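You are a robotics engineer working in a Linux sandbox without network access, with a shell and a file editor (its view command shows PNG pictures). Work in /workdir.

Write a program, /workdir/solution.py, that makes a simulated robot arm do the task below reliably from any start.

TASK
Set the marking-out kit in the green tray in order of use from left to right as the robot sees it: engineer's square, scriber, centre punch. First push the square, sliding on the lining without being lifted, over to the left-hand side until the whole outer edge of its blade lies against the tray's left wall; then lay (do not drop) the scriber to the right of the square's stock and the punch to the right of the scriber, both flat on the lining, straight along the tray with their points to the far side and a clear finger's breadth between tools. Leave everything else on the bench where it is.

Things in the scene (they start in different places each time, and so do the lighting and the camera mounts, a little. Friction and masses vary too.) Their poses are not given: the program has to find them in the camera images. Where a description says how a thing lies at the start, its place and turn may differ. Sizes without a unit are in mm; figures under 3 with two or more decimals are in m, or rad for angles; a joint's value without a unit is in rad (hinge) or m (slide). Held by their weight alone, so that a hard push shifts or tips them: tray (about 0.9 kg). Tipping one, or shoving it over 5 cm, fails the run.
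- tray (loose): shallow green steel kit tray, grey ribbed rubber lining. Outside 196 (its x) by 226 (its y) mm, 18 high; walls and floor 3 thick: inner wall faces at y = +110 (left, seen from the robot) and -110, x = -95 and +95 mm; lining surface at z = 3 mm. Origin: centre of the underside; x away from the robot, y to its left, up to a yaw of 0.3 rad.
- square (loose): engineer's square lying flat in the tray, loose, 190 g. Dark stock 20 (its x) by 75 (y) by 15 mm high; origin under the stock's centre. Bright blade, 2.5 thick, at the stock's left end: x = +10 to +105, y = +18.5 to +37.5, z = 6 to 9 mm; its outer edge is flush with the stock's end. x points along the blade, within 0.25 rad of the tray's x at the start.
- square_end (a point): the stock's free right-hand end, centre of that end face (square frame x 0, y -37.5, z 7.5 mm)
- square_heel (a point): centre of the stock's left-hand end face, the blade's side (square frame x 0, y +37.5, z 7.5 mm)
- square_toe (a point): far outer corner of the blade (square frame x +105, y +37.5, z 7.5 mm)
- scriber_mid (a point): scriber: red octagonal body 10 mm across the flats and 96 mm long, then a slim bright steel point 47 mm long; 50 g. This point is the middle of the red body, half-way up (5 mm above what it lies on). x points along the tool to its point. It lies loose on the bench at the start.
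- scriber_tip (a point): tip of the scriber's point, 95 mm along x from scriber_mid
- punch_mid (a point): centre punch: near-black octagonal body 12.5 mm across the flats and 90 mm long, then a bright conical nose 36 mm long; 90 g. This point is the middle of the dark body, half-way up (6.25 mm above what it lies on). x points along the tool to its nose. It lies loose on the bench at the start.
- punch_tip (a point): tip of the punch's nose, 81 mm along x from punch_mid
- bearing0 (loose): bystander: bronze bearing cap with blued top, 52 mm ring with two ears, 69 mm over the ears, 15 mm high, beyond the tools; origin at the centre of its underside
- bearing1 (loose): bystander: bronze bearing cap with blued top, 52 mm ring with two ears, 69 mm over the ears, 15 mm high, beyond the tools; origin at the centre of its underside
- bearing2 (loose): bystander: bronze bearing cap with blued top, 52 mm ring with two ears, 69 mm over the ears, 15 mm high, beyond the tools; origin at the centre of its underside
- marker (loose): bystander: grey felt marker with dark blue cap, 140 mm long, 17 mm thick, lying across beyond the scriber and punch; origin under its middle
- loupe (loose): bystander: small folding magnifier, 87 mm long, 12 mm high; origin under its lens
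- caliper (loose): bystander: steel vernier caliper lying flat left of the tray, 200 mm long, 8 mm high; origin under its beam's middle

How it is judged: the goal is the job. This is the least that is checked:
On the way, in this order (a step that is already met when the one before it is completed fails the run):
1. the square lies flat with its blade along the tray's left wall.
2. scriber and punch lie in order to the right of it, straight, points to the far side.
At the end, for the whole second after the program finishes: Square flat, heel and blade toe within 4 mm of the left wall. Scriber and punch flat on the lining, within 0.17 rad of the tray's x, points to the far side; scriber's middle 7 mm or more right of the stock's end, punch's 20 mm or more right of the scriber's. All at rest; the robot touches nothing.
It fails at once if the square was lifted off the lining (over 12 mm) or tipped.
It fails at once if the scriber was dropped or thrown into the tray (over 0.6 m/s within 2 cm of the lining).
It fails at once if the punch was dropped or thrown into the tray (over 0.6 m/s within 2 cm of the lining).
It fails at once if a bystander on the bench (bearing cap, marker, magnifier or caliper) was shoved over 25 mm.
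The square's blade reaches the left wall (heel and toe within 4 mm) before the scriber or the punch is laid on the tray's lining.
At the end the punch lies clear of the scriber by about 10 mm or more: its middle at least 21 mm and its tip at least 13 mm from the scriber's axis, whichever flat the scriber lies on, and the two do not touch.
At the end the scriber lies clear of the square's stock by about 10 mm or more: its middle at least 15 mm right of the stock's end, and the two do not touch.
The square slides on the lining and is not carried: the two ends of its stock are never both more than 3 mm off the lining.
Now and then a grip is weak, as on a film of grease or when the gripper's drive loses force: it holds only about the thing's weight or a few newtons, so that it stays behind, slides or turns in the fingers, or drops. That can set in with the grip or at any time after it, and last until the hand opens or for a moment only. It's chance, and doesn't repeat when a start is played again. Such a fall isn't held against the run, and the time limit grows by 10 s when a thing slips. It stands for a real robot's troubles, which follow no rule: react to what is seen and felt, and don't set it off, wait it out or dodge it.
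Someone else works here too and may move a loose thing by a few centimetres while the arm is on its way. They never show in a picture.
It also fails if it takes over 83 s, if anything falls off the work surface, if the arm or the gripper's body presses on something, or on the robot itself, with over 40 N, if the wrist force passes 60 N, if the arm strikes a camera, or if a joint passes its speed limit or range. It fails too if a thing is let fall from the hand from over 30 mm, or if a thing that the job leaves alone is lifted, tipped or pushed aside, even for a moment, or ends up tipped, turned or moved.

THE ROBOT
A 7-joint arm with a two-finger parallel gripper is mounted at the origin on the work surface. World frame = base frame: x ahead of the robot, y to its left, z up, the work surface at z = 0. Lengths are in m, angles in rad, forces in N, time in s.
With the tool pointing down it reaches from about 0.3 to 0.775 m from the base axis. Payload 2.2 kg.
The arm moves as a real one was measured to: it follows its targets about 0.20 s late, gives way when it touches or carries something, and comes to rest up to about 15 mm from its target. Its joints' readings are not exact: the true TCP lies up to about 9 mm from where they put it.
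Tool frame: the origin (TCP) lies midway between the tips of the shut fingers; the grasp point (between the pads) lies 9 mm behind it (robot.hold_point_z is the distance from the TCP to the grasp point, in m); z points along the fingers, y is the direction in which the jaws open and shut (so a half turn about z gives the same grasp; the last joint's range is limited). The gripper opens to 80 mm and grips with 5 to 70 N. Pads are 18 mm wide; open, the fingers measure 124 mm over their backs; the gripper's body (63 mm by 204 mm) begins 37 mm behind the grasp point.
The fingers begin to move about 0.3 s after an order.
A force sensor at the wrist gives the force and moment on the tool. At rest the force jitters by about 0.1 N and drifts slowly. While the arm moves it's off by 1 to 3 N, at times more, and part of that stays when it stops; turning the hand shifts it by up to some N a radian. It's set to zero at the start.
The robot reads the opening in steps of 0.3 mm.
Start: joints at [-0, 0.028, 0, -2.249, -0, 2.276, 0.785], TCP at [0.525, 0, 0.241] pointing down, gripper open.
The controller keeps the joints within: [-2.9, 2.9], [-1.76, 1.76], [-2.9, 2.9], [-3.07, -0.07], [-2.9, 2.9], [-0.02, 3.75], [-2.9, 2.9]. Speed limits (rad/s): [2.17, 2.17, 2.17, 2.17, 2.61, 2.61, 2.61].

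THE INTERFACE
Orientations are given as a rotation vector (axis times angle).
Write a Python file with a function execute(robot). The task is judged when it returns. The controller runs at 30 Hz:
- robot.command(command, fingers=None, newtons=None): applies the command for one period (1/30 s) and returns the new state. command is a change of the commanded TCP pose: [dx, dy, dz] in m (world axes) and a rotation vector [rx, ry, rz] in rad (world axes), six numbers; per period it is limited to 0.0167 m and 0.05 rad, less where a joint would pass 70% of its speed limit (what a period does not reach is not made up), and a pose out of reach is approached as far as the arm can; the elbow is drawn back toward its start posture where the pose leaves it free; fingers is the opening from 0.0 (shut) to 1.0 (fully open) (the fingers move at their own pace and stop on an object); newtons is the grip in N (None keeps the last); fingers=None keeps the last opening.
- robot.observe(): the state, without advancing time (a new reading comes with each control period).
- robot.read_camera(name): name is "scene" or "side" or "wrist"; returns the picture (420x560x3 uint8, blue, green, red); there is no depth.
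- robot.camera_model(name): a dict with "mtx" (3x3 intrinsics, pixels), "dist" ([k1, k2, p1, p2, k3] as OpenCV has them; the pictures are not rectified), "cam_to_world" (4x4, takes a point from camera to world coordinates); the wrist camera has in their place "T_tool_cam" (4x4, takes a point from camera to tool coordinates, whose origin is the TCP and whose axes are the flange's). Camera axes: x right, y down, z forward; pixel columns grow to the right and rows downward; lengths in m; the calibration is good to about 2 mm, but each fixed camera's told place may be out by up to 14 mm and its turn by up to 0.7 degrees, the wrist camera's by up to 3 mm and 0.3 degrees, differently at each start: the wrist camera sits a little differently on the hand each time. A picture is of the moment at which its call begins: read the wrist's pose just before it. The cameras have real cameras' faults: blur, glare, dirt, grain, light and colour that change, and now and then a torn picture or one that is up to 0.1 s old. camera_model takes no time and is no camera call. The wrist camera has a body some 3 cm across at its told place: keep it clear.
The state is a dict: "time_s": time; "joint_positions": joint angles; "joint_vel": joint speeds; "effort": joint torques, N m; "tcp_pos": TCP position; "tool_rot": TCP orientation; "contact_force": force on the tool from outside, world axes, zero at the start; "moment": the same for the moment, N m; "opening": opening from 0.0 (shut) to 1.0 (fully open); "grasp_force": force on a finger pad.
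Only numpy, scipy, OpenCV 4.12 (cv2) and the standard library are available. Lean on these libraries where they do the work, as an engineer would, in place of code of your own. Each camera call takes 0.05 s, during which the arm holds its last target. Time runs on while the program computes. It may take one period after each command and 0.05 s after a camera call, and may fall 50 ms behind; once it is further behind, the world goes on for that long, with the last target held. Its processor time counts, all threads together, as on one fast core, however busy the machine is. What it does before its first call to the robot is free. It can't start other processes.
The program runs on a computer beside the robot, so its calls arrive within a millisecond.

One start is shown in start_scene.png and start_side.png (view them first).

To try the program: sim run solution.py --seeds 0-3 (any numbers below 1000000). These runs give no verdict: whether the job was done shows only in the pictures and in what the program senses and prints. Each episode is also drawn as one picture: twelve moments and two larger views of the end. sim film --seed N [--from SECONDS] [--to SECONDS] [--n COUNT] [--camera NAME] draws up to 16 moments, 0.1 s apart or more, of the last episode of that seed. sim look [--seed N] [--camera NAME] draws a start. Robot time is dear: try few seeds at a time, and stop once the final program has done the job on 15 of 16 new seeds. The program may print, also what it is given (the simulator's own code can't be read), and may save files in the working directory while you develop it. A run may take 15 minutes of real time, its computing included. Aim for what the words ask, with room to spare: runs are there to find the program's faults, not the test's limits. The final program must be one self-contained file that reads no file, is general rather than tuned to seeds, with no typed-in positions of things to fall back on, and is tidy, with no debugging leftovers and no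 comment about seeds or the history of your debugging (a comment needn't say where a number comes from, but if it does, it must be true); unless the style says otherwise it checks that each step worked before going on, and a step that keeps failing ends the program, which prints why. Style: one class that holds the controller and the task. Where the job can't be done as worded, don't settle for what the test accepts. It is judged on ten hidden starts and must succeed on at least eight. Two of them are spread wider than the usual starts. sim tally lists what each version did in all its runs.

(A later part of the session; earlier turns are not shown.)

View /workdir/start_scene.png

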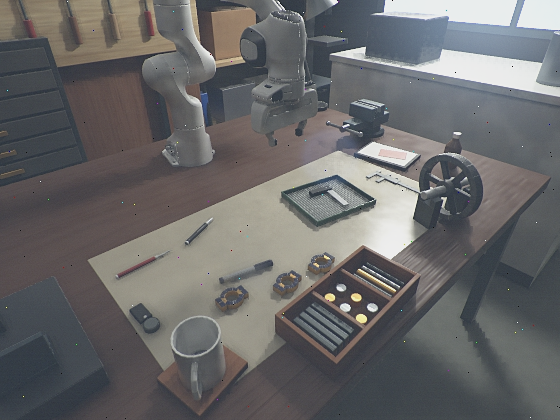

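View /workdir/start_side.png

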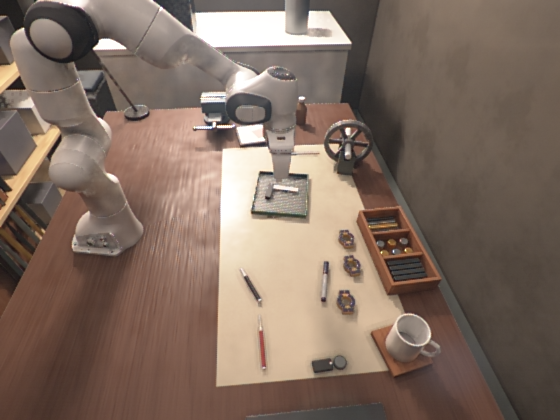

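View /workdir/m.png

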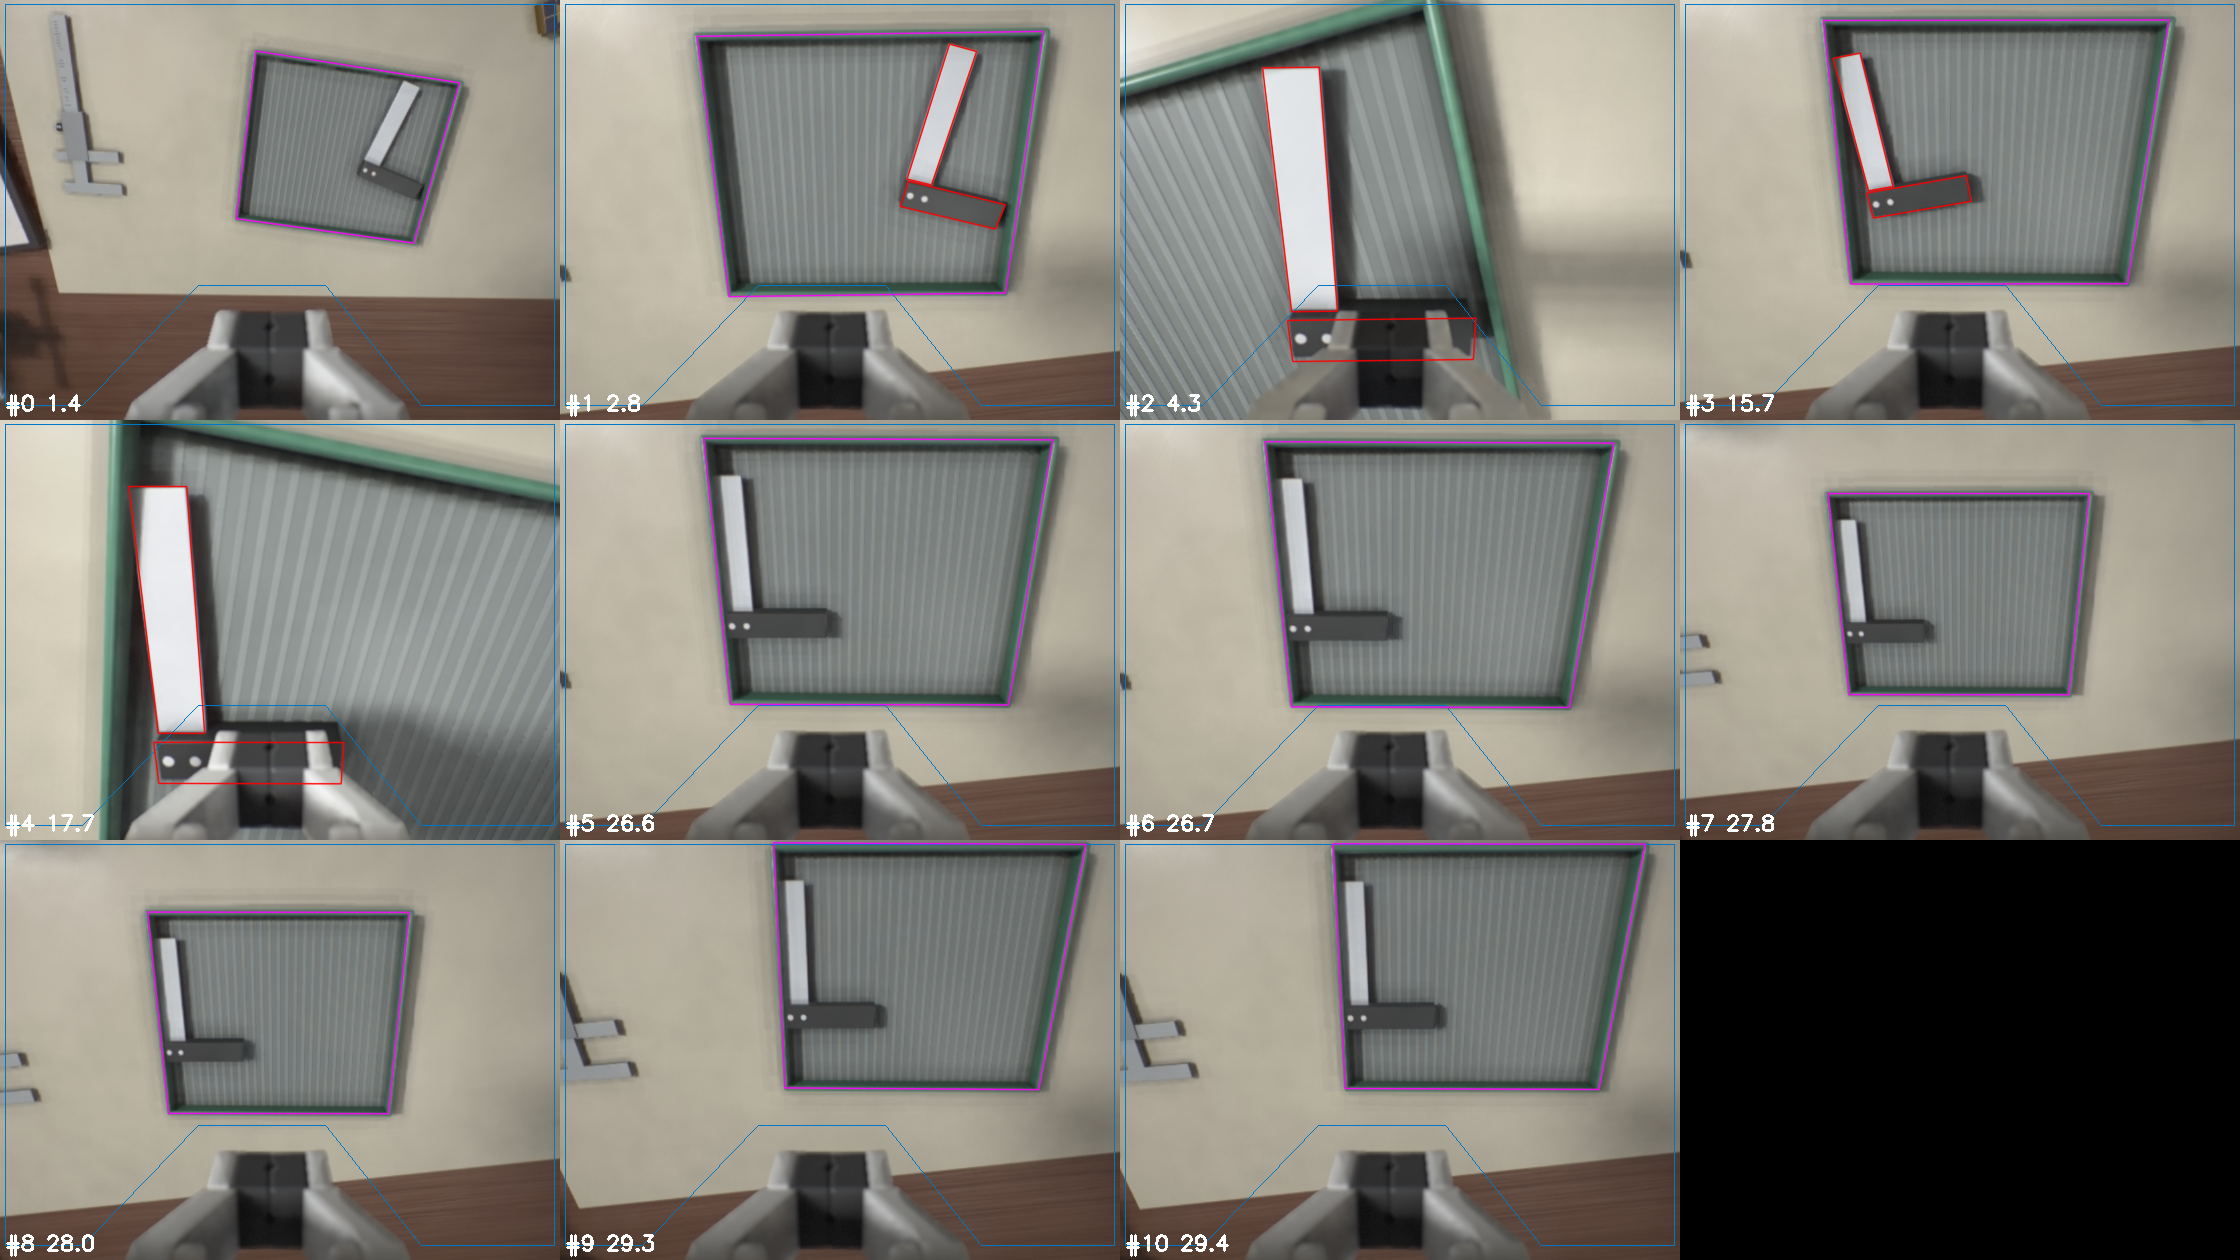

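```bash
cd /workdir; cat > kin.py <<'E'
import numpy as np
from scipy.spatial.transform import Rotation as R
DH=[(0,.333,0),(0,0,-np.pi/2),(0,.316,np.pi/2),(.0825,0,np.pi/2),(-.0825,.384,-np.pi/2),(0,0,np.pi/2),(.088,0,np.pi/2)]
def fk(q):
    T=np.eye(4);Z=[];O=[]
    for (a,d,al),t in zip(DH,q):
        ca,sa,c,s=np.cos(al),np.sin(al),np.cos(t),np.sin(t)
        T=T@np.array([[c,-s,0,a],[s*ca,c*ca,-sa,-d*sa],[s*sa,c*sa,ca,d*ca],[0,0,0,1]]);Z.append(T[:3,2]);O.append(T[:3,3])
    p=T[:3,3]+T[:3,2]*(.107+.1124);Z=np.array(Z);O=np.array(O)
    return p,T[:3,:3]@R.from_euler('z',-np.pi/4).as_matrix(),np.vstack([np.cross(Z,p-O).T,Z.T])
E
cat > id.py <<'E'
from kin import *
import pickle
np.set_printoptions(suppress=True,linewidth=220,precision=1)
cm,log,shots=pickle.load(open('data/s0.pkl','rb'))
log=log[:315]
q0=shots[0][1]['joint_positions']; print(fk(q0)[0]*1e3,shots[0][1]['tcp_pos']*1e3,R.from_matrix(fk(q0)[1]).as_rotvec())
qt=q0.copy();QT=[]
for s,P,Q in log:
    for _ in range(3):
        p,Rm,J=fk(qt);Ji=np.linalg.pinv(J)
        qt=qt+Ji@np.r_[P-p,(R.from_rotvec(Q)*R.from_matrix(Rm).inv()).as_rotvec()]+.03*(np.eye(7)-Ji@J)@(q0-qt)
    QT.append(qt)
QT=np.array(QT);Qm=np.array([l[0]['joint_positions'] for l in log]);V=np.array([l[0]['joint_vel'] for l in log]);E=np.array([l[0]['effort'] for l in log])
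for i in range(0,315,3): print(i,(QT[max(i-3,0)]-Qm[i])*1e3,V[i]*1e3,E[i])
E
python3 id.py
```

```text
[525.2   0.  240.9] [525.2   0.  241.1] [-3.1 -0.   0. ]
0 [ 0.  -0.4  0.   0.2  0.  -0.5  0.1] [-2.2 -0.8 -0.8 -0.1 -0.4  0.1 -0.1] [ -0.  -29.2   0.   20.8   0.5   2.3  -0. ]
3 [ 0.  -0.4  0.   0.2  0.  -0.5  0. ] [-0.5  1.5  0.   1.  -1.6 -3.2  1.5] [  0.  -29.3   0.1  20.8   0.5   2.2   0. ]
6 [ 1.5 -4.4  1.4 -1.7 -0.  -2.7  3. ] [-0.2 -2.4 -1.2 -0.9 -1.5  1.1  3.4] [  0.6 -29.8   0.7  20.9   0.5   2.2   0. ]
9 [  6.6 -18.5   5.3  -8.   -0.1 -10.6  13.4] [ 9.8  1.8 28.3 -0.9 -3.3  0.7 -0.1] [  1.6 -31.4   1.5  21.1   0.6   1.9   0.3]
12 [ 13.2 -41.8   9.9 -18.4   0.3 -23.5  29.9] [ 57.  -54.9  73.   -3.2  -0.1 -69.7  84.8] [  2.2 -32.9   2.   21.2   0.7   1.7   0.5]
15 [ 17.2 -64.2  14.1 -30.6   1.9 -31.2  40.5] [ 118.  -168.1  121.5    1.2   -1.7 -194.9  210.7] [  2.1 -33.1   1.9  21.1   0.8   1.8   0.5]
18 [ 16.8 -77.9  16.6 -40.4   4.8 -32.7  43.6] [ 166.9 -272.2  147.7  -20.    -0.7 -258.5  287.2] [  1.4 -31.8   1.2  20.7   1.    1.7   0.4]
21 [ 12.4 -79.2  17.3 -44.1   8.8 -30.1  40.1] [ 180.1 -332.5  150.1  -52.6    0.1 -270.3  305.3] [  0.4 -29.9   0.3  20.6   1.1   1.7   0.4]
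24 [  5.  -70.   16.5 -41.9  12.7 -24.5  32.2] [ 163.8 -328.5  125.3  -71.1   -0.1 -232.3  266.2] [ -0.3 -27.7  -0.6  20.5   1.2   1.7   0.4]
27 [ -3.3 -54.5  15.1 -36.3  15.5 -17.5  22.5] [ 122.2 -260.8   74.5  -74.8    1.5 -156.1  181.7] [ -0.7 -26.1  -1.   20.5   1.3   1.7   0.4]
30 [-10.7 -38.3  14.3 -29.3  16.7 -11.1  14.1] [  66.5 -165.9   16.5  -72.1    0.   -70.1   82.6] [ -0.6 -25.2  -1.   20.6   1.3   1.7   0.4]
33 [-14.5 -27.1  14.8 -23.1  16.8  -8.   10. ] [  3.4 -69.2  -2.4 -53.5   0.3  -5.8  13.5] [  0.1 -25.3  -0.7  20.9   1.3   1.7   0.4]
36 [-14.9 -23.8  15.2 -19.3  16.9  -7.9   9.4] [ -1.7  -4.8  -1.7 -24.8  -1.1  -2.6   3.6] [  0.2 -26.   -0.8  21.2   1.3   1.9   0.4]
39 [-15.2 -23.8  15.5 -17.3  17.   -7.9   9.2] [  2.1  -0.5   0.9 -17.2  -0.8  -0.1   0.5] [  0.4 -26.2  -0.9  21.4   1.3   1.9   0.4]
42 [-15.5 -23.8  15.8 -16.3  17.   -7.9   9. ] [-0.6 -1.2 -3.5 -3.7  1.7  0.2  0.2] [  0.5 -26.2  -1.   21.4   1.2   1.9   0.4]
45 [-15.6 -23.8  16.4 -16.1  17.1  -7.9   9. ] [ 3.2 -2.4 -3.4 -1.3 -0.6 -1.   2.5] [  0.6 -26.1  -1.   21.3   1.2   1.9   0.4]
48 [-15.8 -23.8  17.2 -16.1  17.1  -7.9   8.9] [-1.  -0.6 -6.4 -0.4  2.   0.6 -0.5] [  0.8 -26.1  -0.9  21.3   1.2   1.9   0.4]
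51 [-16.5 -23.8  18.5 -16.1  17.1  -7.9   8.9] [ 14.    0.8 -15.3   1.   -0.6  -0.3  -0.8] [  0.9 -26.1  -0.9  21.3   1.2   1.9   0.4]
54 [-18.1 -23.8  20.4 -16.1  17.1  -7.9   8.9] [ 21.   -1.6 -19.5   2.8   0.9  -2.1  -0.9] [  0.9 -26.1  -0.9  21.3   1.2   1.9   0.4]
57 [-20.2 -23.8  22.4 -16.1  17.1  -7.9   8.9] [ 20.5   0.7 -20.9  -0.6   2.9  -2.2   1.2] [  0.8 -26.1  -0.9  21.3   1.1   1.9   0.4]
60 [-25.2 -23.8  27.2 -16.1  17.1  -7.9   8.8] [ 5.8  1.4 -3.1 -0.8  0.2 -1.8 -0.1] [  0.8 -26.1  -0.9  21.3   1.1   1.9   0.4]
63 [-25.7 -23.9  27.5 -16.1  17.1  -7.9   8.7] [ 5.9  0.1 -4.2 -0.2 -0.9  2.7 -2.1] [  0.8 -26.2  -1.   21.3   1.1   1.9   0.4]
66 [-29.2 -25.4  25.6 -17.7  16.6  -7.8   2.2] [  2.    0.8 -39.2  -4.3   0.4  -2.6   2.1] [  0.1 -26.3  -1.7  21.2   1.    1.9   0.2]
69 [-39.8 -30.4  19.8 -22.5  14.4  -7.3 -20.9] [   1.2   -5.9 -136.8  -19.7    0.3    2.2    0.7] [ -1.3 -26.6  -2.5  21.1   0.5   1.9  -0.4]
72 [-58.9 -36.1  15.8 -27.5   9.7  -6.7 -52.5] [ -28.7  -24.6 -280.7  -41.    -2.8   -1.4 -236.5] [ -3.1 -26.8  -3.1  21.2   0.1   1.9  -0.5]
75 [-75.2 -37.6  13.1 -28.4   2.7  -6.3 -73.2] [-189.   -34.1 -347.4  -42.1   -1.3   -2.7 -481.8] [ -3.2 -26.7  -2.9  21.3  -0.3   2.   -0.5]
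78 [-79.6 -33.7  11.9 -24.4  -5.   -6.4 -79.6] [-312.7  -18.8 -389.   -14.3  -20.6   -0.2 -637.3] [ -1.9 -26.4  -1.6  21.2  -0.5   1.9  -0.4]
81 [-74.  -26.   14.7 -16.4  -9.2  -7.  -73.5] [-355.6    1.9 -378.8    0.4  -31.2   -0.7 -666.9] [ -0.2 -26.3   0.3  21.7  -0.5   2.   -0.4]
84 [-62.1 -16.2  20.8  -5.5 -11.3  -7.9 -58.4] [-319.6   -0.1 -302.5   -2.6  -18.7   -1.9 -574.8] [  1.3 -25.8   1.9  22.3  -0.5   2.2  -0.4]
87 [-48.   -8.3  27.7   3.3 -12.5  -8.6 -39.2] [-235.     0.1 -174.8    0.2    1.3    0.8 -396.7] [  2.  -25.5   2.6  22.7  -0.5   2.2  -0.3]
90 [-35.6  -4.9  32.4   7.1 -13.2  -8.9 -21.7] [-127.2    2.7  -42.2   -0.7    1.4   -1.  -181.9] [  1.8 -25.4   2.4  22.9  -0.4   2.3  -0.3]
93 [-29.6  -4.6  33.3   7.4 -13.1  -9.  -12.9] [ -7.8  -0.9   0.7   0.4  -0.5   0.2 -28.1] [  0.5 -25.4   1.6  22.9  -0.4   2.3  -0.4]
96 [-29.9  -4.6  32.    7.4 -13.   -9.  -12.3] [-1.3  2.3 28.9  2.2 -1.8  1.9 -1.2] [ -0.3 -25.4   1.1  22.9  -0.4   2.3  -0.4]
99 [-30.2  -4.6  29.4   7.4 -13.   -8.9 -12.3] [ 0.3 -1.3 28.1  0.6 -0.3 -2.8 -1.4] [ -0.8 -25.4   0.9  22.9  -0.4   2.3  -0.3]
102 [-30.3  -4.6  27.1   7.4 -13.   -8.9 -12.3] [-7.3 -0.7 26.3 -0.1 -1.5 -0.2  0.6] [ -1.1 -25.4   0.8  22.9  -0.3   2.3  -0.3]
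105 [-28.3  -4.6  24.1   7.4 -12.9  -8.9 -12.4] [-30.3   0.9  36.8   2.9   2.3   2.2  -0.5] [ -1.1 -25.4   0.8  22.9  -0.3   2.3  -0.3]
108 [-24.4  -4.6  20.3   7.4 -12.9  -9.  -12.4] [-44.9  -1.3  41.5  -3.   -0.2  -0.6   0.4] [ -1.  -25.4   0.9  22.9  -0.2   2.3  -0.4]
111 [-20.   -4.6  16.3   7.4 -12.9  -8.9 -12.4] [-46.5  -2.2  42.    0.9  -0.5  -2.2  -2.2] [ -0.9 -25.4   0.9  22.9  -0.2   2.3  -0.4]
114 [-15.6  -4.6  12.2   7.4 -12.9  -8.9 -12.4] [-41.4   0.8  39.3   0.5  -1.1   0.   -1.2] [ -0.9 -25.4   0.9  22.9  -0.2   2.3  -0.4]
117 [-11.5  -4.6   8.2   7.4 -12.9  -9.  -12.4] [-37.5   1.5  40.3  -1.4  -1.6  -1.3  -2.3] [ -0.9 -25.4   0.9  22.9  -0.2   2.3  -0.4]
120 [ -5.6  -4.6   2.4   7.4 -12.9  -8.9 -12.4] [-40.5  -2.8  37.   -1.4  -2.1   2.    2.4] [ -0.9 -25.4   0.8  22.9  -0.1   2.3  -0.4]
123 [ -2.7  -4.6  -0.6   7.5 -12.9  -9.  -12.6] [-29.3   0.1  25.8  -1.2   0.5   0.6  -0.2] [ -1.  -25.4   0.8  22.9  -0.1   2.3  -0.4]
126 [ -2.3  -2.6  -6.3   9.8 -13.2  -9.2 -17.5] [-42.6   0.8   7.   -1.1  -1.4  -1.5 -42.7] [ -1.7 -25.3   0.1  23.1  -0.2   2.3  -0.4]
129 [ -4.3   5.3 -19.8  18.  -14.4 -10.  -31.4] [-142.1    1.2   -2.5   14.4    0.5   -0.1 -157.3] [ -2.7 -24.7  -1.7  23.4  -0.3   2.4  -0.5]
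132 [ -3.9  20.8 -40.3  32.8 -15.3 -11.8 -50. ] [-228.3   30.3  -92.5   70.    -0.1    1.1 -329.8] [ -3.2 -23.9  -2.8  23.5  -0.4   2.3  -0.5]
135 [ -3.4  40.  -54.8  50.9 -14.  -15.3 -65.1] [-295.2  120.5 -228.4  175.    -0.5   -0.4 -516.3] [ -2.9 -23.6  -2.4  23.4  -0.3   2.3  -0.5]
138 [ -0.   57.5 -60.5  68.2  -8.7 -20.7 -72.1] [-355.3  232.8 -288.4  283.5    2.6    0.8 -627.2] [ -1.7 -24.1  -1.1  23.2  -0.1   2.1  -0.4]
141 [  7.1  68.2 -59.2  80.    0.4 -27.7 -70.1] [-370.5  321.1 -266.1  368.8   -0.5   -1.8 -623.7] [ -0.2 -25.2   0.4  23.    0.4   1.8  -0.4]
144 [ 16.9  68.2 -54.2  82.2  10.3 -34.8 -60.9] [-333.6  355.  -187.   384.    -0.8   -9.4 -520.3] [  1.  -26.8   1.4  22.8   0.9   1.6  -0.4]
147 [ 28.   57.1 -48.6  72.5  17.4 -37.3 -47.1] [-255.3  313.   -79.1  337.8   -2.1  -38.9 -345.3] [  1.6 -28.5   1.8  22.8   1.2   1.6  -0.3]
150 [ 38.7  39.1 -45.3  54.7  20.2 -35.4 -33.2] [-143.1  220.3    1.1  226.    -1.1  -36.2 -161.8] [  1.4 -29.8   1.6  22.9   1.3   1.6  -0.3]
153 [ 42.   22.9 -41.8  38.5  20.2 -32.4 -24.8] [-18.3 118.8   2.  119.3   0.6 -24.3 -36. ] [  0.3 -30.4   1.3  23.1   1.3   1.7  -0.4]
156 [ 39.6  14.7 -40.7  30.4  20.1 -30.4 -23.8] [ -6.7  46.   44.5  52.7  -0.7 -16.3  -0.8] [ -0.9 -30.4   0.5  23.3   1.2   1.7  -0.3]
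159 [ 39.5  12.2 -44.3  27.2  19.9 -29.  -23.7] [-36.6  10.8  68.7  17.9  -3.  -12.   -0.8] [ -1.4 -30.2  -0.1  23.3   1.2   1.7  -0.3]
162 [ 42.7  12.  -49.6  26.1  19.8 -28.  -23.6] [-59.2   1.6  68.1   6.3  -0.2  -7.8  -0.3] [ -1.4 -30.1  -0.1  23.3   1.2   1.7  -0.3]
165 [ 48.   12.  -55.1  25.5  19.8 -27.5 -23.6] [-70.1  -1.1  67.2   4.1   0.5  -3.6  -0.9] [ -1.2 -30.1   0.1  23.3   1.2   1.7  -0.3]
168 [ 54.2  12.  -60.7  25.3  19.7 -27.3 -23.5] [-70.3  -2.6  61.7   1.4  -0.1  -0.6   1.2] [ -1.  -30.1   0.2  23.3   1.1   1.7  -0.3]
171 [ 60.4  12.  -66.3  25.2  19.7 -27.3 -23.5] [-65.3   0.5  66.2  -0.1   1.5  -2.1  -0.2] [ -1.  -30.2   0.3  23.3   1.1   1.7  -0.3]
174 [ 66.3  11.9 -72.   25.2  19.7 -27.3 -23.5] [-63.6  -0.3  64.9   1.6   0.6   2.   -2.4] [ -1.  -30.2   0.3  23.3   1.1   1.7  -0.3]
177 [ 71.8  11.9 -77.7  25.2  19.6 -27.3 -23.5] [-60.    2.5  60.1  -0.1  -2.5  -1.2  -1. ] [ -1.1 -30.2   0.2  23.3   1.1   1.7  -0.3]
180 [ 85.2  11.9 -91.2  25.2  19.6 -27.3 -23.5] [-12.7  -0.3  14.4   1.8   4.4   0.3   0. ] [ -1.  -30.3   0.3  23.3   1.1   1.7  -0.3]
183 [ 86.1  12.  -92.1  25.1  19.6 -27.1 -23.5] [-17.7  -2.7  18.6  -0.4   0.3  -3.   -1. ] [ -1.1 -30.2   0.3  23.2   1.1   1.7  -0.3]
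186 [ 88.6  14.6 -94.8  21.1  20.5 -20.3 -24.1] [-39.5  10.8  39.4   0.4   2.5   1.8   0.7] [ -1.1 -29.4   0.3  22.4   1.1   1.9  -0.3]
189 [ 91.9  21.7 -98.6   7.   23.9   4.3 -26.5] [-49.6  69.8  50.3   1.4   0.3   2.   -0.5] [ -1.1 -28.3   0.3  20.8   1.2   2.5  -0.3]
192 [  94.5   31.4 -101.5  -14.    30.9   42.2  -31.4] [-54.1 165.4  49.9 -84.2   0.4 210.7  -0. ] [ -1.  -27.6   0.3  19.4   1.4   2.9  -0.4]
195 [  95.    42.9 -102.2  -26.3   41.8   66.6  -39. ] [ -54.4  273.5   56.  -216.7   -0.3  480.8    0.2] [ -1.  -28.    0.2  19.2   1.6   2.8  -0.4]
198 [ 92.7  51.7 -99.7 -26.4  55.8  75.7 -48.3] [ -58.7  383.8   58.9 -268.6   11.1  629.1   -8.8] [ -1.1 -29.9   0.1  19.8   1.8   2.9  -0.4]
201 [ 87.5  53.5 -93.8 -18.9  67.2  72.1 -56.3] [ -56.8  455.9   60.9 -235.4   46.5  644.9  -26.9] [ -1.1 -32.4  -0.1  20.3   1.8   2.9  -0.4]
204 [ 80.6  45.5 -86.  -10.3  73.3  59.4 -60.9] [ -58.1  445.5   60.5 -144.3   46.8  544.1  -27.7] [ -1.2 -34.9  -0.2  20.5   1.8   3.   -0.4]
207 [ 74.   29.  -78.6  -5.1  74.4  42.2 -62. ] [-55.1 358.2  55.8 -55.3  31.2 371.8 -15. ] [ -1.1 -36.8  -0.3  20.4   1.8   3.   -0.4]
210 [ 69.3   9.4 -73.5  -4.6  72.   25.8 -60.7] [-47.2 212.   44.2  -0.3   9.  190.2  -5.1] [ -1.1 -37.6  -0.3  20.1   1.7   3.   -0.4]
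213 [ 66.6  -3.2 -70.6  -4.7  69.   15.  -58.7] [-42.7  55.8  37.5   0.2  -2.1  56.7  -1.4] [ -1.1 -36.9  -0.3  19.8   1.7   3.   -0.4]
216 [ 65.2  -5.  -68.9  -4.8  66.8  12.6 -57.2] [-35.5   3.   31.9  -0.7  -3.6  27.2   0.2] [ -1.1 -36.   -0.2  19.3   1.6   2.8  -0.4]
219 [ 64.6  -5.2 -68.2  -4.8  65.1  11.4 -56. ] [-33.1  -2.8  34.1  -2.2  -0.8   3.1  -2.1] [ -1.1 -36.   -0.1  19.4   1.6   2.9  -0.4]
222 [ 64.9  -5.3 -68.4  -4.8  63.8  11.1 -55.1] [-31.8   0.6  33.   -0.7   1.7   3.3  -0.7] [ -1.1 -36.   -0.1  19.4   1.5   2.9  -0.4]
225 [ 65.9  -5.4 -69.4  -4.8  62.9  10.9 -54.5] [-33.3  -2.5  31.9   2.7  -1.    0.6  -2.2] [ -1.1 -36.1  -0.1  19.4   1.5   2.9  -0.4]
228 [ 67.2  -5.5 -70.8  -4.8  62.2  10.8 -54. ] [-28.8   1.6  32.6  -1.3   1.9   3.7  -0.5] [ -1.1 -36.1  -0.1  19.4   1.4   2.9  -0.3]
231 [ 68.9  -5.6 -72.5  -4.8  61.6  10.7 -53.6] [-28.4   0.3  28.3   1.5   2.7   0.   -0.9] [ -1.1 -36.1  -0.1  19.4   1.4   2.9  -0.3]
234 [ 70.8  -5.6 -74.4  -4.8  61.2  10.7 -53.3] [-26.8   1.9  27.5  -4.2   2.5  -0.5   2.3] [ -1.1 -36.1  -0.   19.4   1.3   2.9  -0.3]
237 [ 72.9  -5.6 -76.4  -4.8  60.9  10.6 -53.1] [-26.    0.3  26.9   0.9  -0.3   1.5   1.6] [ -1.1 -36.1  -0.   19.4   1.3   2.9  -0.3]
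240 [ 76.3  -5.7 -79.8  -4.8  60.7  10.6 -52.9] [-25.5  -0.2  26.5   1.4   0.5   1.    0.5] [ -1.1 -36.1   0.   19.4   1.2   2.9  -0.3]
243 [ 77.9  -5.7 -81.4  -4.8  60.5  10.5 -52.9] [-19.8   0.7  20.1   0.8   0.5   1.3   0.5] [ -1.1 -36.1   0.1  19.4   1.2   2.9  -0.3]
246 [ 79.2  -5.9 -82.4  -5.1  59.9  10.6 -58.1] [-23.3   1.3  31.6   1.1   1.8  -2.  -43. ] [ -1.  -36.1   0.2  19.4   1.    2.9  -0.4]
249 [ 80.2  -6.9 -82.1  -6.3  57.8  11.  -71. ] [ -33.9   -1.7   56.4    0.2   -0.5   -0.6 -193. ] [ -0.9 -36.2   0.3  19.3   0.9   2.9  -0.5]
252 [ 80.9  -8.7 -80.6  -8.5  53.8  11.9 -89.8] [ -47.8   -3.    94.    -2.4   -0.4    1.2 -408.8] [ -0.9 -36.2   0.5  19.2   0.7   2.9  -0.5]
255 [  81.2  -11.3  -78.7  -11.8   47.8   13.2 -111.4] [ -60.8    0.6  131.4   -0.3    0.2   -1.1 -653.5] [ -0.8 -36.3   0.5  19.    0.4   2.9  -0.4]
258 [  81.3  -14.6  -76.8  -15.9   40.2   14.7 -132.3] [ -69.5    0.6  175.1    1.2   -0.1   -1.2 -889.1] [ -0.9 -36.4   0.6  18.8   0.1   2.9  -0.4]
261 [  81.2  -18.1  -75.4  -20.5   31.6   16.5 -149.5] [  -76.4    -1.5   201.9     0.5     1.6     2.3 -1087.4] [ -1.  -36.5   0.6  18.5  -0.3   2.9  -0.4]
264 [  81.   -21.5  -74.7  -25.1   22.5   18.2 -160.4] [  -73.3    -1.7   215.5     1.9    -2.7     1.2 -1222.1] [ -1.1 -36.5   0.6  18.2  -0.7   2.8  -0.4]
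267 [  80.9  -24.6  -74.8  -29.2   16.2   19.8 -164.5] [  -69.3    -0.5   215.2    -2.7   -45.9     1.2 -1252.6] [ -1.2 -36.5   0.7  18.   -0.7   2.8  -0.3]
270 [  80.9  -27.2  -75.7  -32.    13.8   20.6 -161.8] [  -63.1    -0.1   199.    -15.5   -61.5     9.7 -1213.4] [ -1.3 -36.6   0.7  18.   -0.7   2.8  -0.3]
273 [  80.9  -29.1  -77.2  -33.2   13.    20.6 -151.2] [  -45.7    -3.1   174.1   -17.3   -58.2    10.5 -1099.7] [ -1.4 -36.7   0.8  18.   -0.7   2.8  -0.3]
276 [  80.6  -29.9  -79.   -33.2   12.8   20.4 -133.4] [ -28.2   -4.5  128.1  -19.7  -43.9    9.6 -918.7] [ -1.5 -36.6   0.8  18.1  -0.7   2.9  -0.3]
279 [  80.   -30.   -80.7  -32.6   13.    20.2 -110.4] [  -7.1  -10.2   79.6  -14.5  -24.     4.4 -693.3] [ -1.5 -36.5   0.9  18.1  -0.7   2.9  -0.3]
282 [ 79.3 -29.5 -82.1 -31.8  13.2  20.1 -85.2] [   1.8  -10.6   42.   -12.8  -11.     1.7 -454.8] [ -1.4 -36.4   1.   18.   -0.7   2.9  -0.3]
285 [ 79.4 -28.8 -83.6 -31.1  13.5  20.  -62. ] [  -1.9   -7.    10.3   -7.8   -2.2    2.7 -244.3] [ -1.1 -36.4   1.1  18.   -0.7   2.9  -0.3]
288 [ 80.1 -28.3 -84.3 -30.6  13.7  20.  -45.7] [   0.3   -1.7    2.6    0.9    1.2   -1.1 -112.1] [ -0.8 -36.3   1.1  18.   -0.7   2.9  -0.4]
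291 [ 80.6 -28.1 -84.9 -30.4  13.9  20.  -38.3] [  0.4  -0.9   1.3  -1.6  -1.8   0.5 -48. ] [ -0.6 -36.3   0.9  18.   -0.7   2.9  -0.4]
294 [ 81.  -28.  -85.3 -30.3  14.1  20.  -35.1] [ -2.5   0.4  -1.8   0.2   4.2   3.2 -19.6] [ -0.5 -36.4   0.7  18.   -0.6   2.9  -0.4]
297 [ 81.3 -28.  -85.6 -30.3  14.2  19.9 -33.6] [ -0.7   0.1   2.9  -2.6   0.7   0.4 -13. ] [ -0.3 -36.4   0.5  18.   -0.6   2.9  -0.4]
300 [ 81.5 -28.  -85.8 -30.2  14.3  19.9 -32.7] [-0.8 -0.9  0.7 -1.5  0.8 -1.3 -6.1] [ -0.2 -36.4   0.3  18.   -0.5   2.9  -0.4]
303 [ 81.7 -28.  -85.9 -30.2  14.3  19.9 -32.2] [ 1.2  0.3 -0.8  1.3 -1.8  0.2 -3.6] [ -0.  -36.4   0.2  18.   -0.5   2.9  -0.4]
306 [ 81.9 -28.  -85.8 -30.2  14.4  19.8 -31.6] [-0.2 -1.3 -4.  -1.  -2.9  0.6 -8.5] [  0.2 -36.4   0.1  18.   -0.4   2.8  -0.4]
309 [ 81.9 -28.  -85.2 -30.2  14.4  19.8 -30.8] [ 0.2 -0.8 -8.9  0.4 -0.1  1.3 -9. ] [  0.4 -36.4   0.2  18.   -0.4   2.9  -0.4]
312 [ 81.7 -28.  -84.1 -30.1  14.4  19.8 -30. ] [  6.6   1.3 -16.2   1.1  -2.    0.7  -8.4] [  0.6 -36.4   0.2  18.   -0.4   2.9  -0.4]
```

```bash
cd /workdir; cat >> kin.py <<'E'
LK=[(4.97,(0.003875,0.002081,-0.04762),(0.70,0.706,0.009)),(0.647,(-0.003141,-0.02872,0.003495),(0.008,0.028,0.026)),(3.229,(0.0275,0.0393,-0.0665),(0.037,0.036,0.011)),(3.588,(-0.0532,0.1044,0.0275),(0.026,0.0196,0.028)),(1.226,(-0.012,0.041,-0.0384),(0.0355,0.029,0.0086)),(1.667,(0.060,-0.014,-0.0105),(0.002,0.004,0.005)),(1.5,(0.003,-0.002,0.1),(0.016,0.014,0.007))]
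def mg(q):
    T=np.eye(4);Z=[];O=[];M=np.zeros((7,7));g=np.zeros(7)
    for i,((a,d,al),t) in enumerate(zip(DH,q)):
        ca,sa,c,s=np.cos(al),np.sin(al),np.cos(t),np.sin(t)
        T=T@np.array([[c,-s,0,a],[s*ca,c*ca,-sa,-d*sa],[s*sa,c*sa,ca,d*ca],[0,0,0,1]]);Z.append(T[:3,2]);O.append(T[:3,3])
        m,cm,I=LK[i];p=T[:3,3]+T[:3,:3]@cm;Jv=np.cross(Z,p-np.array(O)).T;Jw=T[:3,:3].T@np.array(Z).T
        M[:i+1,:i+1]+=m*Jv.T@Jv+Jw.T@np.diag(I)@Jw;g[:i+1]+=9.81*m*Jv[2]
    return M,g
def dyn(q,v,qt,Mi,K,D,f,n=4):
    dt=1/30/n; A=np.linalg.inv(Mi+dt*D); 
    for _ in range(n):
        v=A@(Mi@v+dt*K@(qt-q)); lam=np.zeros(7)
        for it in range(3):
            for j in range(7):
                l=min(max(lam[j]-v[j]/A[j,j],-f[j]*dt),f[j]*dt); v=v+A[:,j]*(l-lam[j]); lam[j]=l
        q=q+dt*v
    return q,v
E
cat > id.py <<'E'
from kin import *
import pickle
from scipy.optimize import least_squares
from multiprocessing import Pool
np.set_printoptions(suppress=True,linewidth=220,precision=2)
cm,log,shots=pickle.load(open('data/s0.pkl','rb'))
log=log[:330]
q0=shots[0][1]['joint_positions']
Qm=np.array([l[0]['joint_positions'] for l in log]);tt=np.array([l[0]['time_s'] for l in log])
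def targets(g):
  qt=q0.copy();QT=[]
  for s,P,Q in log:
    for k in range(2):
        p,Rm,J=fk(qt);Ji=np.linalg.pinv(J)
        qt=qt+Ji@np.r_[P-p,(R.from_rotvec(Q)*R.from_matrix(Rm).inv()).as_rotvec()]+(k==0)*g*(np.eye(7)-Ji@J)@(q0-qt)
    QT.append(qt)
  return np.array(QT)
Js=[fk(q)[2] for q in Qm];Ms=[mg(q)[0] for q in Qm]
G=np.array([0,.01,.02,.04,.06,.1]);TT=np.array([targets(g) for g in G])
from scipy.interpolate import interp1d
TI=interp1d(G,TT,axis=0,kind='cubic',fill_value='extrapolate')
x0=np.r_[40,30,50,25,35,25,10, 400,15, 4,6,5,5,3,2,1, 37,2, 1,1.2,1,1.2,.8,.45,.35, .1,.05,.03]
def sim(z):
    x=x0*np.exp(z);QT=TI(x[27]);q=q0.copy();v=np.zeros(7);out=[]
    QD=np.array([np.interp(tt-x[26],tt,QT[:,j]) for j in range(7)]).T
    for i in range(len(log)):
        J=Js[i];K=np.diag(x[:7])+J.T@np.diag(np.repeat(x[7:9],3))@J;D=np.diag(x[9:16])+J.T@np.diag(np.repeat(x[16:18],3))@J
        q,v=dyn(q,v,QD[i],Ms[i]+x[25]*np.eye(7),K,D,x[18:25],2);out.append(q)
    return np.array(out)
def res(z):
    d=sim(z)-Qm;c=np.einsum('nij,nj->ni',np.array(Js),d)*[1,1,1,.2,.2,.2]
    return np.r_[c.ravel()*1e3,d.ravel()*100,z*2]
def jac(z):
    r=pool.map(res,[z]+[z+.02*e for e in np.eye(len(z))]);return (np.array(r[1:])-r[0]).T/.02
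pool=Pool(4)
z=0*x0;print(res(z)[:1980].reshape(-1,6).std(0))
r=least_squares(res,z,jac,max_nfev=25);print(r.fun[:1980].reshape(-1,6).std(0),r.fun[1980:-28].reshape(-1,7).std(0)*10);x=x0*np.exp(r.x);print(x[:7],x[7:9],x[9:16],x[16:18],x[18:25],x[25:]*100);np.save('plant.npy',x)
E
OMP_NUM_THREADS=1 python3 id.py
```

```text
[1.88 4.61 3.35 1.13 0.99 3.34]
[1.34 0.8  1.3  0.65 0.6  0.63] [27.11  4.17 26.49  4.25  2.79  3.39  2.42]
[35.39 15.98 32.81 30.8  19.63 24.9  21.25] [277.79  32.17] [ 4.37  1.78  0.91  4.96 19.88  0.98  3.61] [35.89  5.07] [0.16 1.39 0.55 0.91 1.08 1.15 0.87] [ 9.18  6.15 18.09]
```

```bash
cd /workdir; sed -i 's/G=np.array(\[0,.01,.02,.04,.06,.1\])/G=np.array([0,.005,.01,.02,.04,.1])/; s/1,1.2,1,1.2,.8,.45,.35, .1,.05,.03\]/1,1.2,.9,1.2,.8,.45,.37, .1,.08,.008]/; s/z\*2\]/z*np.r_[np.ones(18)*3,np.ones(7)*12,3,3,1]]/' id.py; OMP_NUM_THREADS=1 python3 id.py; python3 -c "
from kin import *
import pickle
np.set_printoptions(suppress=True,precision=2)
cm,log,shots=pickle.load(open('data/s0.pkl','rb'))
E=np.array([l[0]['effort']-mg(l[0]['joint_positions'])[1] for l in log]);V=np.array([l[0]['joint_vel'] for l in log])
for j in range(7): print(j,np.median(E[(V[:,j]>.01)&(V[:,j]<.3),j]),np.median(E[(V[:,j]<-.01)&(V[:,j]>-.3),j]))
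"
```

```text
[1.47 2.2  2.19 1.05 0.9  1.56]
[1.11 0.78 1.21 0.68 0.44 0.45] [30.07  4.12 29.9   3.72  2.7   2.83  2.86]
[235.75  22.11  48.73  32.25  19.6   27.74  13.3 ] [279.24  33.8 ] [29.38  3.11  6.2   5.26 12.11  1.7   2.48] [31.54  4.99] [0.68 1.48 0.38 0.99 1.34 1.17 0.75] [12.56  6.64 12.94]
0 0.722649990488861 -1.0826905555226334
1 0.36458938207168146 -2.089076394629995
2 0.41006421255625636 -0.6384280932761937
3 1.233201458526878 -0.8458537600428642
4 1.2655819507312405 -1.0412258083148362
5 0.688012421841008 -0.6071160790193071
6 0.39277574326337805 -0.3934389453297837
```

```bash
cd /workdir; cat > ctl.py <<'E'
from kin import *
from scipy.ndimage import convolve1d
from multiprocessing import Pool
import sys
np.set_printoptions(suppress=True,linewidth=220,precision=2)
KQ=np.array([40,30,50,25,35,25,10.]);KX=np.repeat([400,15.],3);DQ=np.array([4,6,5,5,3,2,1.]);DX=np.repeat([37,2.],3);F=np.array([.9,1.2,.55,1.05,1.15,.65,.39])
Q0=np.array([0,0.028,0,-2.249,0,2.276,0.785])
def pose(q):
    p,A,J=fk(q);return np.r_[p,A[1,2],-A[0,2],np.arctan2(A[1,0],A[0,0])],J
def path(a,b,speed):
    n=int(max(np.linalg.norm((b-a)[:3])/speed,abs(b[5]-a[5])/1.25)*30)+2
    w=np.hanning(13)[1:-1];P=np.pad(np.linspace(a,b,n),((10,10),(0,0)),mode='edge')
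    return list(convolve1d(P,w/w.sum(),axis=0,mode='nearest')[6:-5])
def run(par,seed,verbose=False):
    gi,gp,cf,dl,tv,lag,v0,lead=par
    rng=np.random.default_rng(seed);f=F*rng.uniform(.8,1.25,7);bias=rng.normal(0,1,7)*[0,.8,0,.4,0,.1,0];delay=rng.uniform(.06,.11);ks=rng.uniform(.85,1.15)
    q=Q0.copy();qt=q.copy();v=np.zeros(7);a=pose(q)[0];ref=[a]*12;marks=[]
    def go(b,sp,hold,kind):
        i=len(ref);ref.extend(path(ref[-1],np.array([b[0],b[1],b[2],0,0,b[3]]),sp));j=len(ref);ref.extend([ref[-1]]*hold);marks.append((kind,i,j))
    x,y,w=rng.uniform(.42,.6),rng.uniform(0,.15),rng.uniform(-.4,.4)
    go((x,y,.06,w),.35,24,'s');go((x+.004,y-.003,.02,w),.15,20,'s');go((x+.004,y-.003,.005,w),.03,20,'s')
    go((x+.004-.1*np.sin(w*.7),y+.1,.005,w*.5),.05,15,'p');go((x,y+.05,.2,0),.35,24,'s')
    x,y,w=rng.uniform(.38,.62),rng.uniform(-.4,-.1),rng.uniform(-2,2)
    go((x,y,.13,w),.35,24,'s');go((x+.005,y+.004,.04,w+.03),.25,24,'s')
    ref=np.array(ref);QT=[qt]*6;trim=np.zeros(6);X=[a]*12;busy=0;sent=[a]*12
    for i in range(12,len(ref)):
        m,J=pose(q);Ji=np.linalg.pinv(J);X.append(m)
        K=np.diag(KQ)+J.T*KX@J
        k=int(lag);due=ref[i-k]*(1-lag+k)+ref[i-k-1]*(lag-k);e=due-m;vr=(ref[i]-ref[i-1])*30
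        sp=np.linalg.norm((ref[i]-ref[i-8])*[1,1,1,.2,.2,.2])*30/8
        gate=1/(1+(sp/v0)**4)
        trim=trim+gi*gate*e
        s=np.clip(Ji@(vr*tv+e*gate)/dl,-1,1)
        u=ref[i]+trim+gp*gate*e+J@np.linalg.solve(K,cf*F*s)+lead*(vr-(ref[i-1]-ref[i-2])*30)*30
        for it in range(2):
            mt,Jt=pose(qt);Jti=np.linalg.pinv(Jt);qt=qt+Jti@(u-mt)+(it==0)*.01*(np.eye(7)-Jti@Jt)@(Q0-qt)
        QT.append(qt);d=delay*30;k=int(d);qd=QT[-1-k]*(1-d+k)+QT[-2-k]*(d-k)
        if i%5==2: M=mg(q)[0]+.1*np.eye(7)
        q,v=dyn(q,v,qd+np.linalg.solve(K*ks,bias),M,K*ks,(np.diag(DQ)+J.T*DX@J)*ks,f,2)
    E=(np.array(X)-ref)*[1e3,1e3,1e3,100,100,100];o=[]
    for kind,i,j in marks:
        if kind=='s': o.append([np.abs(E[j+8]).max(),np.abs(E[j+13]).max(),np.abs(E[j+19]).max()])
        else: pz=np.abs(E[i:j,2]).max()
    if verbose: print(np.array(o).ravel(),pz)
    return np.r_[np.mean(o,0),np.max(o,0),pz]
def ev(par):
    r=np.array([run(par,s) for s in range(6)]);return np.r_[r.mean(0),r[:,-1].max()]
if __name__=='__main__':
    pool=Pool(4)
    P=[(.09,0,0,.004,0,6,.2,0),(.09,0,0,.004,0,6,.08,0),(.09,.5,0,.004,0,6,.08,0),(.05,0,.8,.004,.2,6,.08,0),(.05,0,.8,.008,.4,6,.08,0),(.05,0,.8,.002,.4,6,.08,0),(.05,0,1,.004,.4,5,.08,0),(.08,0,.6,.004,.4,5,.08,0)]
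    for p,r in zip(P,pool.map(ev,P)): print(p,r,flush=True)
    rng=np.random.default_rng(0);mu=np.array([.05,.2,.8,.004,.4,5.5,.08,0.]);sd=np.array([.5,.8,.25,.6,.7,.15,.4,0])
    for g in range(8):
        P=mu*np.exp(sd*rng.normal(size=(32,8)));P[:,7]=0;Rr=np.array(pool.map(ev,P));c=Rr@[.5,1,1,.1,.3,.3,1,.3];b=np.argsort(c)[:7]
        mu=np.exp(np.log(P[b]+1e-12).mean(0));sd=.6*sd+.4*np.log(P[b]+1e-12).std(0);print(np.round(mu*[1,1,1,1e3,1,1,1,1],3).tolist(),Rr[b[0]],flush=True)
E
time OMP_NUM_THREADS=1 python3 ctl.py
```

```text
(0.09, 0, 0, 0.004, 0, 6, 0.2, 0) [ 6.51  4.8   4.16 11.56  9.23  7.82  1.9   3.02]
(0.09, 0, 0, 0.004, 0, 6, 0.08, 0) [5.25 3.15 3.17 9.26 5.19 5.49 1.84 4.32]
(0.09, 0.5, 0, 0.004, 0, 6, 0.08, 0) [3.97 3.27 2.77 6.87 5.2  4.61 1.18 1.5 ]
(0.05, 0, 0.8, 0.004, 0.2, 6, 0.08, 0) [4.38 2.03 2.32 7.3  3.51 4.28 1.   1.37]
(0.05, 0, 0.8, 0.008, 0.4, 6, 0.08, 0) [4.35 2.14 2.33 7.15 3.58 4.13 1.07 1.26]
(0.05, 0, 0.8, 0.002, 0.4, 6, 0.08, 0) [4.47 2.04 2.3  7.54 3.32 4.26 0.82 1.19]
(0.05, 0, 1, 0.004, 0.4, 5, 0.08, 0) [5.47 2.15 2.43 8.57 3.27 4.7  1.07 1.54]
(0.08, 0, 0.6, 0.004, 0.4, 5, 0.08, 0) [4.84 2.84 2.74 7.47 4.83 4.44 1.84 2.87]
[0.041, 0.129, 0.623, 3.81, 0.369, 5.755, 0.061, 0.0] [3.69 1.82 1.87 6.41 3.48 3.4  0.98 1.15]
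[0.041, 0.135, 0.545, 3.229, 0.614, 6.113, 0.042, 0.0] [3.86 1.76 1.73 6.46 3.49 3.19 0.77 1.08]
[0.044, 0.135, 0.546, 2.455, 0.763, 6.063, 0.041, 0.0] [3.16 1.75 1.82 5.32 3.38 3.39 0.72 0.93]
[0.043, 0.141, 0.54, 2.683, 0.698, 6.118, 0.036, 0.0] [3.86 1.76 1.8  6.01 3.3  3.23 0.72 0.82]
[0.049, 0.121, 0.548, 2.912, 0.788, 6.301, 0.033, 0.0] [3.85 1.61 1.8  6.65 2.96 3.54 0.72 1.04]
[0.047, 0.117, 0.547, 2.435, 0.903, 6.443, 0.031, 0.0] [3.6  1.7  1.8  5.97 3.26 3.34 0.76 1.03]
[0.05, 0.119, 0.567, 2.256, 1.474, 6.581, 0.031, 0.0] [3.62 1.7  1.83 6.05 3.14 3.28 0.72 0.95]
[0.048, 0.087, 0.597, 2.4, 1.616, 6.645, 0.03, 0.0] [3.51 1.68 1.82 5.89 3.06 3.37 0.77 0.97]

real	5m45.796s
user	21m37.662s
sys	0m0.296s
```

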